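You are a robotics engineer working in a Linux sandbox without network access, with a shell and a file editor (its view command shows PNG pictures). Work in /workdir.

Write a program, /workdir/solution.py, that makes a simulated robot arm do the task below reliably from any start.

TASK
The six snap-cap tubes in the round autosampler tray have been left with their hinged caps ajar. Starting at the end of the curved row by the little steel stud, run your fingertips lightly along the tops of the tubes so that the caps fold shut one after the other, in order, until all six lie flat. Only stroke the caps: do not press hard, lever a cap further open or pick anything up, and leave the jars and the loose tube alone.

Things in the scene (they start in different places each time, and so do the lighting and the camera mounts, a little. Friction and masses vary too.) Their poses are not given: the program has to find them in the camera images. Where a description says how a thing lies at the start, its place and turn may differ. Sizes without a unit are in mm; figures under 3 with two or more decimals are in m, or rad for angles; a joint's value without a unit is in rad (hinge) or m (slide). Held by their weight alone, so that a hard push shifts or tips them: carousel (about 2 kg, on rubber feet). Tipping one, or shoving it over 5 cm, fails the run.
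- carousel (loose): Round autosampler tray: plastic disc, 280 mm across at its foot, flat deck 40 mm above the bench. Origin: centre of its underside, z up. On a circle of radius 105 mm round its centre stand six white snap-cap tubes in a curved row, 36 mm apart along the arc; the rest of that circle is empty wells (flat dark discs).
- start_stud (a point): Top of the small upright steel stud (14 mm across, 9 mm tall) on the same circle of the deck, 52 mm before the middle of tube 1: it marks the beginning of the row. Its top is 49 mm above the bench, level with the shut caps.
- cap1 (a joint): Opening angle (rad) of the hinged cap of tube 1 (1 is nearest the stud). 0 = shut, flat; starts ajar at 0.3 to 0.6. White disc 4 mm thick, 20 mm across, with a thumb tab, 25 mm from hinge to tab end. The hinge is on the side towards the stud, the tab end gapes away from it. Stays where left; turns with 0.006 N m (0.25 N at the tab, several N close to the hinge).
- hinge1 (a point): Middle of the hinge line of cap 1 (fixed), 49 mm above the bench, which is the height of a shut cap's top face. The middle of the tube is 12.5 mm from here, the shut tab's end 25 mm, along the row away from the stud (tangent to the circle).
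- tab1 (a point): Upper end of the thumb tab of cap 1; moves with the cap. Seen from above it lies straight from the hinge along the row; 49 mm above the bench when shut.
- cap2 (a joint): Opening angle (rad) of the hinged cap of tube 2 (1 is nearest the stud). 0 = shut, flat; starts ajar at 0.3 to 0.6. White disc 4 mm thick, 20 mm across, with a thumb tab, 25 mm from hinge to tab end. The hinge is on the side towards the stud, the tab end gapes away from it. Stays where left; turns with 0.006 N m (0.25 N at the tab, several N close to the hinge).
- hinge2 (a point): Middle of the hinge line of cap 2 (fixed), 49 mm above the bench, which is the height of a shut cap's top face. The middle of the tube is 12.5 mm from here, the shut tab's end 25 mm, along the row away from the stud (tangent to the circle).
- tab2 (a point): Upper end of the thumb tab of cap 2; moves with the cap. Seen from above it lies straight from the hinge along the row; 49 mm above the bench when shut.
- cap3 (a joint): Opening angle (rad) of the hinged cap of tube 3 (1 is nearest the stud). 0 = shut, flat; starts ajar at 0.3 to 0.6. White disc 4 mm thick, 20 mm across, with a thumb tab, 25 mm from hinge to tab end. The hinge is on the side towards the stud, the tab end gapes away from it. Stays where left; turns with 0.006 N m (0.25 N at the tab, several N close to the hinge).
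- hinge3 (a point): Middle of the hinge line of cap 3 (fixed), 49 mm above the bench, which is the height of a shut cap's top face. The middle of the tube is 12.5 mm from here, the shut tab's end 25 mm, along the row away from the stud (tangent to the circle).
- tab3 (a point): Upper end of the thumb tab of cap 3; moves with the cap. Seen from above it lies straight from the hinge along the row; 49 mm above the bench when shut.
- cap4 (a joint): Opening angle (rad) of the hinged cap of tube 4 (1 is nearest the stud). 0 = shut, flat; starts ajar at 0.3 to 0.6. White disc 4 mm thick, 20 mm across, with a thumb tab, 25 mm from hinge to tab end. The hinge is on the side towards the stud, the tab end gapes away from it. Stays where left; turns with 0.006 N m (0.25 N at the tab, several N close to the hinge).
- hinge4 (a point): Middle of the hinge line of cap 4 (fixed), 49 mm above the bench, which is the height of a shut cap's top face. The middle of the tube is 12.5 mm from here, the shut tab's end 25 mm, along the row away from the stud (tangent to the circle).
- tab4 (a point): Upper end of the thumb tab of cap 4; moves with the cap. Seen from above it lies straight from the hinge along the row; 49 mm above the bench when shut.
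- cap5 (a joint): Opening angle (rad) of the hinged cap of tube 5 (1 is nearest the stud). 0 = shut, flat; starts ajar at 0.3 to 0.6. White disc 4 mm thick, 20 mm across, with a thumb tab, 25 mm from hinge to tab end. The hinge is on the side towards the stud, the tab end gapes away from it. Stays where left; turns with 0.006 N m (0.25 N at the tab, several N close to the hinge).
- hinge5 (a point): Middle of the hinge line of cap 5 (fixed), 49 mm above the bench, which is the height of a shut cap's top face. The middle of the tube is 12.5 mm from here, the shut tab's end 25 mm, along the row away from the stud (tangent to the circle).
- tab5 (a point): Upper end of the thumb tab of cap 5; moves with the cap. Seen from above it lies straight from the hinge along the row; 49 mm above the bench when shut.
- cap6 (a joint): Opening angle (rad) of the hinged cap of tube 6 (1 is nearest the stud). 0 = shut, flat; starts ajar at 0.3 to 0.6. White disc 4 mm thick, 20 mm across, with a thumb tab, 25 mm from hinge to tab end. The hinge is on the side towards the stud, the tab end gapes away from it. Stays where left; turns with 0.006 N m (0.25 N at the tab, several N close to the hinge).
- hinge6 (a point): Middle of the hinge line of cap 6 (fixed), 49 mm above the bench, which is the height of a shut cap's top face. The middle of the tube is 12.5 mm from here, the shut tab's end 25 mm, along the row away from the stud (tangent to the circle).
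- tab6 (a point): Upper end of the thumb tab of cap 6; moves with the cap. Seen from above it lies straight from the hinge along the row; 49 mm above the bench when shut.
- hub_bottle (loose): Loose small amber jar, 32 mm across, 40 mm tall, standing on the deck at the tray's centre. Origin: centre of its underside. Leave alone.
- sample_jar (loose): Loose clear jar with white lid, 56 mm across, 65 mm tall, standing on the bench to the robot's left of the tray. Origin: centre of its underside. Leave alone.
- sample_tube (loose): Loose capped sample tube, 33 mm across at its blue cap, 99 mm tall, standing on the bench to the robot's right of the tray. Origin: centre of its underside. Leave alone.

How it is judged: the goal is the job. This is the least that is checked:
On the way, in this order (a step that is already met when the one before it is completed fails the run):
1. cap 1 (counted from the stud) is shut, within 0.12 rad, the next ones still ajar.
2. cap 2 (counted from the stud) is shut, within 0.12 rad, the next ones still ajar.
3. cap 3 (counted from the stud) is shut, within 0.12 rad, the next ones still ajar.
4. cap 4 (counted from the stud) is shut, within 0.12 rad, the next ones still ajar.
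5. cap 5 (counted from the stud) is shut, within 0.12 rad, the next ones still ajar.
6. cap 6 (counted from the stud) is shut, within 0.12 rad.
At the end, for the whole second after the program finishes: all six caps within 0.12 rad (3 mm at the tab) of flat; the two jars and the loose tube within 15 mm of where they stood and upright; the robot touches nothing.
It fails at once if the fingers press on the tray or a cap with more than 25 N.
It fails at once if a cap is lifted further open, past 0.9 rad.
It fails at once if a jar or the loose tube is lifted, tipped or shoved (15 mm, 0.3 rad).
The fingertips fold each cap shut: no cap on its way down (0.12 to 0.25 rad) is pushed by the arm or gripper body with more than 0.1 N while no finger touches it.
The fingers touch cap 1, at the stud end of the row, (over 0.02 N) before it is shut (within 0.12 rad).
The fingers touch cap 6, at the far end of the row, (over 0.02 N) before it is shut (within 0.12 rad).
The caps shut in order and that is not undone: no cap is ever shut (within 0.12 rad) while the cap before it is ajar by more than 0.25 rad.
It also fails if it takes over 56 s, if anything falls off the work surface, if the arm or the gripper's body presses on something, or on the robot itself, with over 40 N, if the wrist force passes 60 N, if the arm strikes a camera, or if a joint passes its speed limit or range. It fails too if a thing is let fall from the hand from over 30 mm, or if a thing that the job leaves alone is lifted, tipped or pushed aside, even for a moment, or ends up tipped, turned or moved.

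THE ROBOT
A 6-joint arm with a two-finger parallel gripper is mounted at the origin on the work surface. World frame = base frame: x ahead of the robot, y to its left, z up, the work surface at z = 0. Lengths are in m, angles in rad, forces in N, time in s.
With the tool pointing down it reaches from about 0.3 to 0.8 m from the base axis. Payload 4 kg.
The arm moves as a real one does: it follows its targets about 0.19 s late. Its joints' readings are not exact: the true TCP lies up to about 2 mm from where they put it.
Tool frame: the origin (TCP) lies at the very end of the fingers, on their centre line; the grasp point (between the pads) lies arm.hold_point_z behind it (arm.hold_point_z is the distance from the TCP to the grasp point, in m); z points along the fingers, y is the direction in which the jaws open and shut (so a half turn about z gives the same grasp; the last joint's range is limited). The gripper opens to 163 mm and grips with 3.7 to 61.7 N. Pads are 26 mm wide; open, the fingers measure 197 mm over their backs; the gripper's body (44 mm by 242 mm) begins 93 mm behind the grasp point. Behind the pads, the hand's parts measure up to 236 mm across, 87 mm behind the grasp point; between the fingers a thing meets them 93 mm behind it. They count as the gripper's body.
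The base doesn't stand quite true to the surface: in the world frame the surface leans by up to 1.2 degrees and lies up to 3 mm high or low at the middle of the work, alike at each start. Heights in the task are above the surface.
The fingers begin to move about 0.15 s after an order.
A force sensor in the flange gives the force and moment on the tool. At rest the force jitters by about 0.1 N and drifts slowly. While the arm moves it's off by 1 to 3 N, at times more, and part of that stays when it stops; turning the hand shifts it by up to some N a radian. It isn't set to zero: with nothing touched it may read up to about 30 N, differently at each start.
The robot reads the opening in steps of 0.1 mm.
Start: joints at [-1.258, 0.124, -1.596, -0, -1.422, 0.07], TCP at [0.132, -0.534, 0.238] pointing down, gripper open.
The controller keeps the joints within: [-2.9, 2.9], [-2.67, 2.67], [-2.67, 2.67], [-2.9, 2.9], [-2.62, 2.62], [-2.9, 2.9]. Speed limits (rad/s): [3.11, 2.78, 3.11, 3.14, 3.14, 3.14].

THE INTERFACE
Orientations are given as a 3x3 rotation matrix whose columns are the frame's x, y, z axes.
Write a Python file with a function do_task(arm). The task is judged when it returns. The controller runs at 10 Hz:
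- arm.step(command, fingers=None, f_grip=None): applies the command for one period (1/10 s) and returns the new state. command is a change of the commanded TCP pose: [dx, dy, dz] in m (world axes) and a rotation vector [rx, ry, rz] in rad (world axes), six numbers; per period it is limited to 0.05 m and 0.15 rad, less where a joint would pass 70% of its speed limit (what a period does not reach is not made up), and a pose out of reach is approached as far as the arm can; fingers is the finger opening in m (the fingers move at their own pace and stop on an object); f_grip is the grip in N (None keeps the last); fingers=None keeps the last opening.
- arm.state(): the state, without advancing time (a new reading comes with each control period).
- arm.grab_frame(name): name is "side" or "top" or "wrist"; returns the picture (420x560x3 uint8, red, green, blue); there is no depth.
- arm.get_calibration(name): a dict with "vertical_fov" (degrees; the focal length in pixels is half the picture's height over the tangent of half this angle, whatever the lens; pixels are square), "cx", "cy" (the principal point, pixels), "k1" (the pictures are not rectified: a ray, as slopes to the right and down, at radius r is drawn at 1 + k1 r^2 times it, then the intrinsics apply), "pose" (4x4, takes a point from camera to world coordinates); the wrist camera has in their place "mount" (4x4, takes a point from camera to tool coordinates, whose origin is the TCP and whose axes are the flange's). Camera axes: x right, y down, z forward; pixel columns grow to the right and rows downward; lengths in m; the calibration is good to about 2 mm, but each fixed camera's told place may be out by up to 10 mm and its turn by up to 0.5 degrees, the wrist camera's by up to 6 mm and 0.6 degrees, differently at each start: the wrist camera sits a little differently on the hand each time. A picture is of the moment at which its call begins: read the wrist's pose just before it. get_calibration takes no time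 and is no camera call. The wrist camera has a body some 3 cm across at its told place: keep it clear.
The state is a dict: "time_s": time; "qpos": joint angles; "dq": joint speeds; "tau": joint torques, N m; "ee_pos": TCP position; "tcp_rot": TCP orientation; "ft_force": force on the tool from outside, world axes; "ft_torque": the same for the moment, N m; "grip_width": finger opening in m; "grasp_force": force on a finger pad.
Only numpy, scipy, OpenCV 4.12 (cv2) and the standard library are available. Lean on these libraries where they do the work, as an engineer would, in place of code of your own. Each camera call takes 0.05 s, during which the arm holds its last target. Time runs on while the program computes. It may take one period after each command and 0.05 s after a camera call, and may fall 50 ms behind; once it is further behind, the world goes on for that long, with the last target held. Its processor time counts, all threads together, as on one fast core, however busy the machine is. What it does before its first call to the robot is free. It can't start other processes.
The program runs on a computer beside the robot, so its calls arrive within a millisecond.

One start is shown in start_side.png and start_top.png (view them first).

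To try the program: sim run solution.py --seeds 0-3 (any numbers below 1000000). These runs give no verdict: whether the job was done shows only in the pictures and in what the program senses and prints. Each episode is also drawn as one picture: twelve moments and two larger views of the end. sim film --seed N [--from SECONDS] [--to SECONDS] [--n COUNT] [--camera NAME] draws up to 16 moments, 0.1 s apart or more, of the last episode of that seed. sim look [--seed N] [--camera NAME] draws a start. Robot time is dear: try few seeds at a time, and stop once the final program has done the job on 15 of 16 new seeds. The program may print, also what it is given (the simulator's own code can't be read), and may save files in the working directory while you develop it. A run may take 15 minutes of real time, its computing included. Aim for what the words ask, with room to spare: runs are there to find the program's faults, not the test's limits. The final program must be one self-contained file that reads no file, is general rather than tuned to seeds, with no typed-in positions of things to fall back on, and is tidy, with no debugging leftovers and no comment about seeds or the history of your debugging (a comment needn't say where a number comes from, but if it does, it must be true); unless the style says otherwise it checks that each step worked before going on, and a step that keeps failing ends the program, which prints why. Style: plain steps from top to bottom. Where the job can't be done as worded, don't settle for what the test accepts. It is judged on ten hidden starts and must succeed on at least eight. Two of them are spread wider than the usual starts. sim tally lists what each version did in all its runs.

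View /workdir/start_side.png

View /workdir/start_top.png

```bash
cd /workdir; ls -la; sim --help; sim run --help; sim look --help; nproc
```

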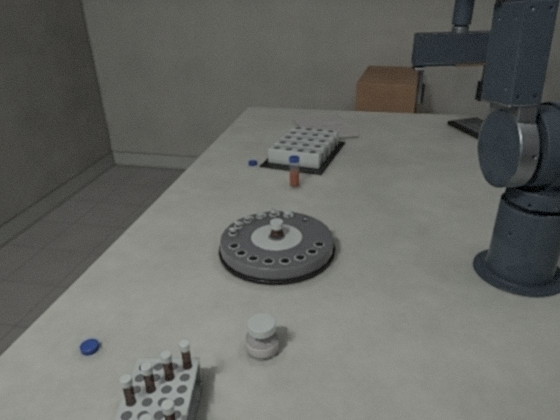

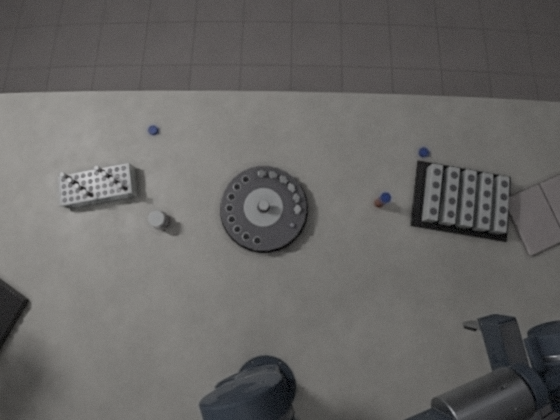

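```text
total 576
drwxr-xr-x  3 agent agent   4096 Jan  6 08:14 .
drwxr-xr-x 23 root  root    4096 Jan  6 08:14 ..
drwxr-xr-x  2 agent agent   4096 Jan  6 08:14 pics
-rw-r--r--  1 agent agent 293291 Jan  1  1970 start_side.png
-rw-r--r--  1 agent agent 281507 Jan  1  1970 start_top.png
usage: sim [-h] {run,look,film,tally} ...

positional arguments:
  {run,look,film,tally}

options:
  -h, --help            show this help message and exit
usage: sim run [-h] [--seeds SEEDS] [--film] program

positional arguments:
  program

options:
  -h, --help     show this help message and exit
  --seeds SEEDS
  --film
usage: sim look [-h] [--seed SEED] [--camera CAMERA]

options:
  -h, --help       show this help message and exit
  --seed SEED
  --camera CAMERA
4
```

```bash
cd /workdir; for s in 1 2 3 4 5 6; do sim look --seed $s --camera top; done; sim look --seed 1 --camera wrist; ls pics; 
cat > probe.py <<'E'
import numpy as np, cv2
np.set_printoptions(precision=4,suppress=True)
def do_task(arm):
    print(arm.state(), arm.hold_point_z)
    for c in ("side","top","wrist"):
        print(c, arm.get_calibration(c))
    print([a for a in dir(arm) if not a.startswith('_')])
E
sim run probe.py --seeds 1
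```

```text
picture: /workdir/pics/look_1.png
picture: /workdir/pics/look_2.png
picture: /workdir/pics/look_3.png
picture: /workdir/pics/look_4.png
picture: /workdir/pics/look_5.png
picture: /workdir/pics/look_6.png
picture: /workdir/pics/look_7.png
look_1.png
look_2.png
look_3.png
look_4.png
look_5.png
look_6.png
look_7.png
seed 1: ran (1.3 s)
  peaks (forces smoothed over 0.04 s; joint_speed as a share of its limit): {'wrist_N': 0.05, 'joint_speed': 0.0}
  printed:
    {'time_s': 0.0, 'qpos': array([-1.2577,  0.1243, -1.596 ,  0.    , -1.4218,  0.0703]), 'dq': array([-0.0001,  0.0002, -0.0003, -0.0006,  0.0005,  0.0007]), 'tau': array([ -0.1126, -36.9404,  30.3019,  -0.9158,   0.0626,   0.0586]), 'ee_pos': array([ 0.1322, -0.5338,  0.2382]), 'tcp_rot': array([[ 0.2404, -0.9707, -0.0001],
           [-0.9707, -0.2404,  0.0005],
           [-0.0006, -0.    , -1.    ]]), 'ft_force': array([  2.7213, -17.1494,  -7.8049]), 'ft_torque': array([ 0.0476, -0.0155,  0.0584]), 'grasp_force': 0.0, 'grip_width': 0.16325399999999998} 0.0115
    side {'vertical_fov': 47.53245794258356, 'cx': 281.8417309991362, 'cy': 211.86954219209235, 'k1': 0.04936716572024824, 'pose': array([[-0.9757, -0.0814,  0.2037,  0.315 ],
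           [-0.2181,  0.458 , -0.8618,  0.9648],
           [-0.0231, -0.8852, -0.4646,  0.6022],
           [ 0.    ,  0.    ,  0.    ,  1.    ]])}
    top {'vertical_fov': 56.94964771628997, 'cx': 277.3234528048511, 'cy': 205.8387969728597, 'k1': -0.09199229822401994, 'pose': array([[-0.0391, -0.9732,  0.2266,  0.283 ],
           [-0.9991,  0.0421,  0.0084, -0.0329],
           [-0.0177, -0.2261, -0.9739,  1.2022],
           [ 0.    ,  0.    ,  0.    ,  1.    ]])}
    wrist {'vertical_fov': 50.231728874644894, 'cx': 282.6275854188898, 'cy': 214.67160163406282, 'k1': -0.1036727546606213, 'mount': array([[-0.0004, -0.9619, -0.2735,  0.0802],
           [ 1.    , -0.0005,  0.0001,  0.0034],
           [-0.0003, -0.2735,  0.9619, -0.175 ],
           [ 0.    ,  0.    ,  0.    ,  1.    ]])}
    ['IKError', 'get_calibration', 'grab_frame', 'hold_point_z', 'state', 'step']
1 run
```

```bash
cd /workdir; python3 -c "
import cv2,numpy as np
ims=[cv2.imread(f'pics/look_{i}.png') for i in range(1,8)]
print([i.shape for i in ims])
cv2.imwrite('m.png',np.vstack([np.hstack(ims[0:3]),np.hstack(ims[3:6])]))"
```

View /workdir/m.png

View /workdir/pics/look_7.png

```text
[(420, 560, 3), (420, 560, 3), (420, 560, 3), (420, 560, 3), (420, 560, 3), (420, 560, 3), (420, 560, 3)]
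```

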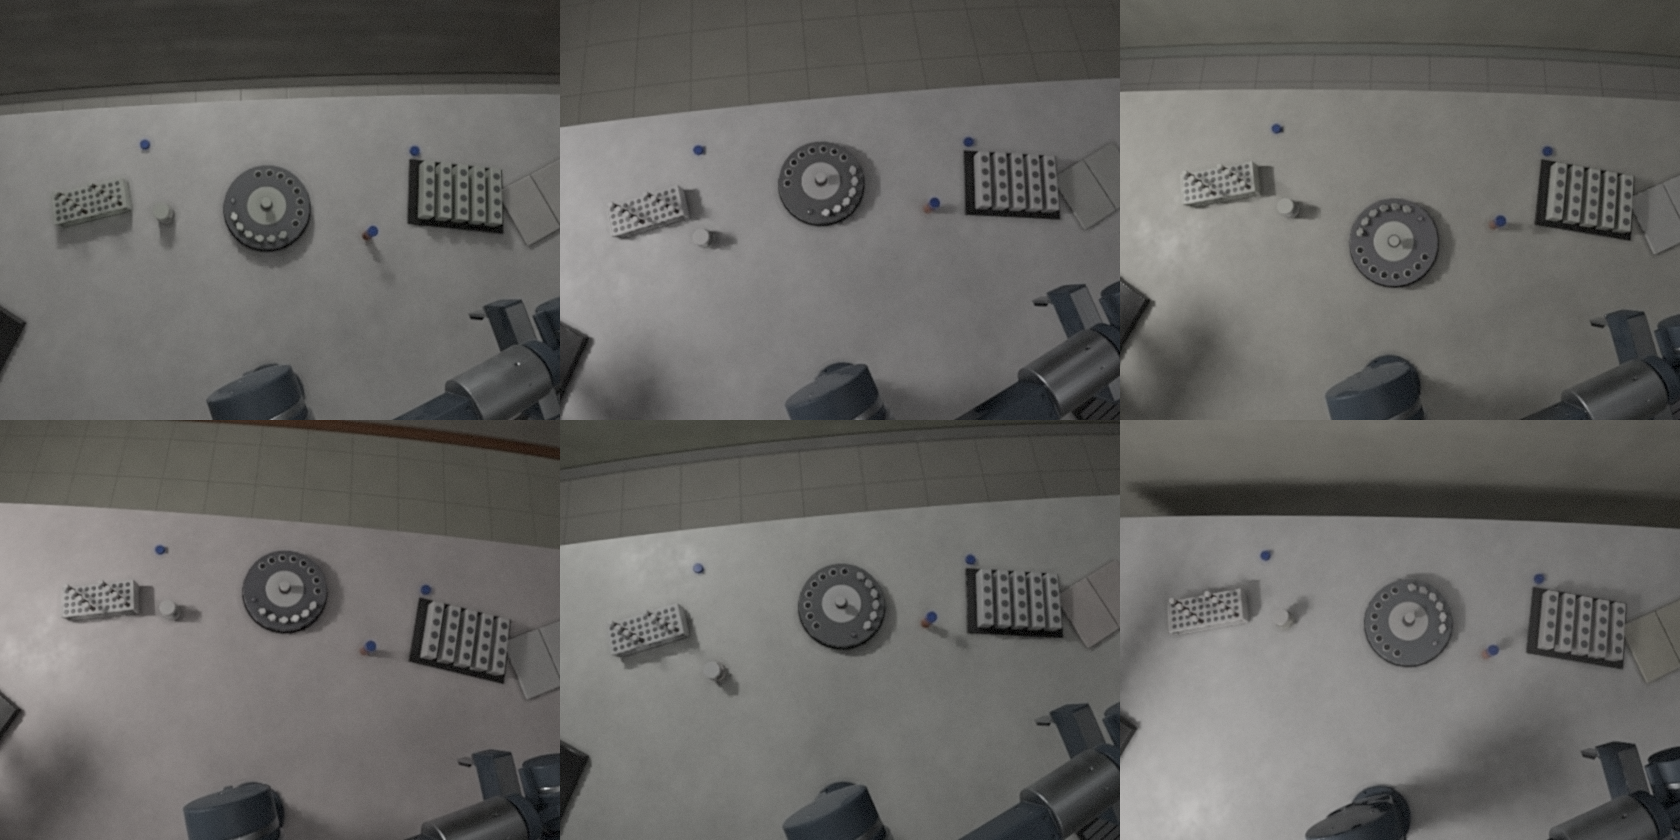

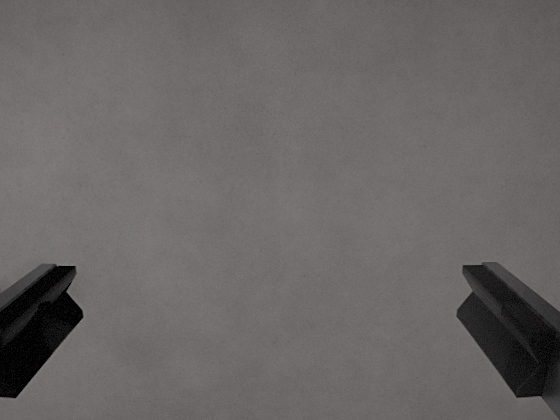

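```bash
cd /workdir; mkdir -p d; cat > common.py <<'E'
import numpy as np, cv2, pickle
from scipy.spatial.transform import Rotation as Rot
np.set_printoptions(precision=4,suppress=True,linewidth=160)
def project(cal, pose, P):
    c=(P-pose[:3,3])@pose[:3,:3]
    s=c[...,:2]/c[...,2:]
    f=210/np.tan(np.radians(cal['vertical_fov'])/2)
    return f*s*(1+cal['k1']*(s*s).sum(-1,keepdims=True))+[cal['cx'],cal['cy']]
def plan(img,cal,pose,xs,ys,z):
    X,Y=np.meshgrid(xs,ys)
    uv=project(cal,pose,np.dstack([X,Y,np.full_like(X,z)])).astype(np.float32)
    return cv2.remap(img,uv,None,cv2.INTER_LINEAR)
def find_tray(img,cal):
    st=0.004
    xs=np.arange(0.1,1.0,st); ys=np.arange(-0.55,0.55,st)
    g=plan(cv2.cvtColor(img,cv2.COLOR_RGB2GRAY),cal,cal['pose'],xs,ys,0.04).astype(np.float32)
    k=np.arange(-40,41)*st; r=np.hypot(*np.meshgrid(k,k))
    t=((r<0.06)|(r>0.138)).astype(np.float32)
    s=cv2.matchTemplate(g,t,cv2.TM_CCOEFF_NORMED)
    _,b,_,(i,j)=cv2.minMaxLoc(s)
    return np.array([xs[i+40],ys[j+40]]),b
def down(yaw):
    c,s=np.cos(yaw),np.sin(yaw)
    return np.array([[c,s,0],[s,-c,0],[0,0,-1.]])
class H:
    def __init__(s,arm):
        s.arm=arm; st=arm.state(); s.p=st['ee_pos'].copy(); s.R=st['tcp_rot'].copy(); s.log=[]
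    def step(s,p,R,f=None):
        st=s.arm.step(np.r_[p-s.p,Rot.from_matrix(R@s.R.T).as_rotvec()],fingers=f); s.p=np.array(p); s.R=R
        s.log.append((st,s.p.copy())); return st
    def move(s,p,R,f=None,v=0.3,w=1.0,settle=4):
        p0,R0=s.p.copy(),s.R.copy(); rv=Rot.from_matrix(R@R0.T).as_rotvec()
        n=int(np.ceil(15*max(np.linalg.norm(p-p0)/v,np.linalg.norm(rv)/w)))+2
        for i in range(1,n+1):
            u=i/n;u=u*u*(3-2*u)
            st=s.step(p0+u*(p-p0),Rot.from_rotvec(u*rv).as_matrix()@R0,f)
        for i in range(settle): st=s.step(s.p,s.R,f)
        return st
E
cat common.py > p2.py; cat >> p2.py <<'E'
def do_task(arm):
    D={'cal':{c:arm.get_calibration(c) for c in ('top','side','wrist')},'v':[]}
    D['top']=arm.grab_frame('top')
    c,b=find_tray(D['top'],D['cal']['top']); print(c,b)
    h=H(arm)
    M=D['cal']['wrist']['mount']
    for yaw in (-np.pi/2,0,np.pi/2):
        R=down(yaw); ax=R@M[:3,2]
        p=np.r_[c,0.04]-ax*0.34-R@M[:3,3]
        st=h.move(p,R); print(st['time_s'],p,st['ee_pos']-p,st['qpos'],st['ft_force'])
        D['v'].append((arm.state(),arm.grab_frame('wrist')))
    # look at closed fingers; touch the deck
    R=down(0)
    p=np.r_[c+[-0.065,0],0.15]
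    st=h.move(p,R,0.0,settle=10); print(st['grip_width'])
    D['v'].append((arm.state(),arm.grab_frame('wrist')))
    p[2]=0.052; st=h.move(p,R,0.0,v=0.1,settle=6)
    D['v'].append((arm.state(),arm.grab_frame('wrist'))); D['side']=arm.grab_frame('side')
    f0=st['ft_force']
    for i in range(80):
        st=h.step(h.p-[0,0,0.0003],R); df=st['ft_force']-f0
        print('%.1f'%st['time_s'],h.p[2].round(4),st['ee_pos'],df)
        if df[2]>2: break
    for i in range(6):
        st=h.step(h.p,R); df=st['ft_force']-f0
        print('%.1f'%st['time_s'],h.p[2].round(4),st['ee_pos'],df)
    h.move(h.p+[0,0,0.05],R)
    D['log']=h.log
    pickle.dump(D,open('d/a_%.4f.pkl'%D['cal']['top']['k1'],'wb'))
E
sim run p2.py --seeds 1; ls d
```

```text
seed 1: ran (19.65 s)
  peaks (forces smoothed over 0.04 s; joint_speed as a share of its limit): {'wrist_N': 7.69, 'joint_speed': 0.28}
  printed:
    [0.548 0.01 ] 0.7093377709388733
    4.05 [ 0.5514 -0.0028  0.192 ] [-0.0001 -0.0002  0.0006] [ 0.0647  0.1511 -1.6578  0.     -1.3319  1.6361] [  1.4337 -17.3349  -7.9435]
    7.1 [0.5608 0.0134 0.192 ] [ 0.0001 -0.0002  0.0003] [ 0.0927  0.1775 -1.6288 -0.0005 -1.3343  0.0932] [  4.2184 -12.719   -7.8597]
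    10.15 [0.5446 0.0228 0.192 ] [ 0.0001 -0.0004  0.0005] [ 0.1122  0.1355 -1.6753 -0.0005 -1.331  -1.4583] [ -0.7064 -10.5925  -7.848 ]
    0.000414
    16.4 0.0517 [0.4832 0.0099 0.0524] [-0.1422 -0.3444  0.0425]
    16.4 0.0514 [0.4831 0.01   0.0522] [ 0.1241 -0.477   0.1494]
    16.6 0.0511 [0.4831 0.0099 0.052 ] [-0.1986 -0.0671  0.0258]
    16.6 0.0508 [0.4831 0.0099 0.0517] [ 0.2654 -0.4342  0.3317]
    16.8 0.0505 [0.4831 0.0099 0.0514] [-0.1133 -0.6654  0.7981]
    16.9 0.0502 [0.4831 0.0099 0.0511] [-0.4782 -0.4241  3.3595]
    16.9 0.0502 [0.4831 0.0099 0.051 ] [-1.3725 -0.6948  5.8041]
    17.1 0.0502 [0.4831 0.0099 0.051 ] [-1.4539 -0.5905  7.2162]
    17.1 0.0502 [0.4831 0.0099 0.051 ] [-1.424  -0.5446  7.212 ]
    17.2 0.0502 [0.4831 0.0099 0.051 ] [-1.5266 -0.5503  7.2059]
    17.4 0.0502 [0.4831 0.0099 0.051 ] [-1.6842 -0.4852  7.0565]
    17.4 0.0502 [0.4831 0.0099 0.051 ] [-1.7594 -0.3485  7.4658]
seed 1 drawn, picture: /workdir/pics/film_2_1.png
1 run
a_-0.0920.pkl
```

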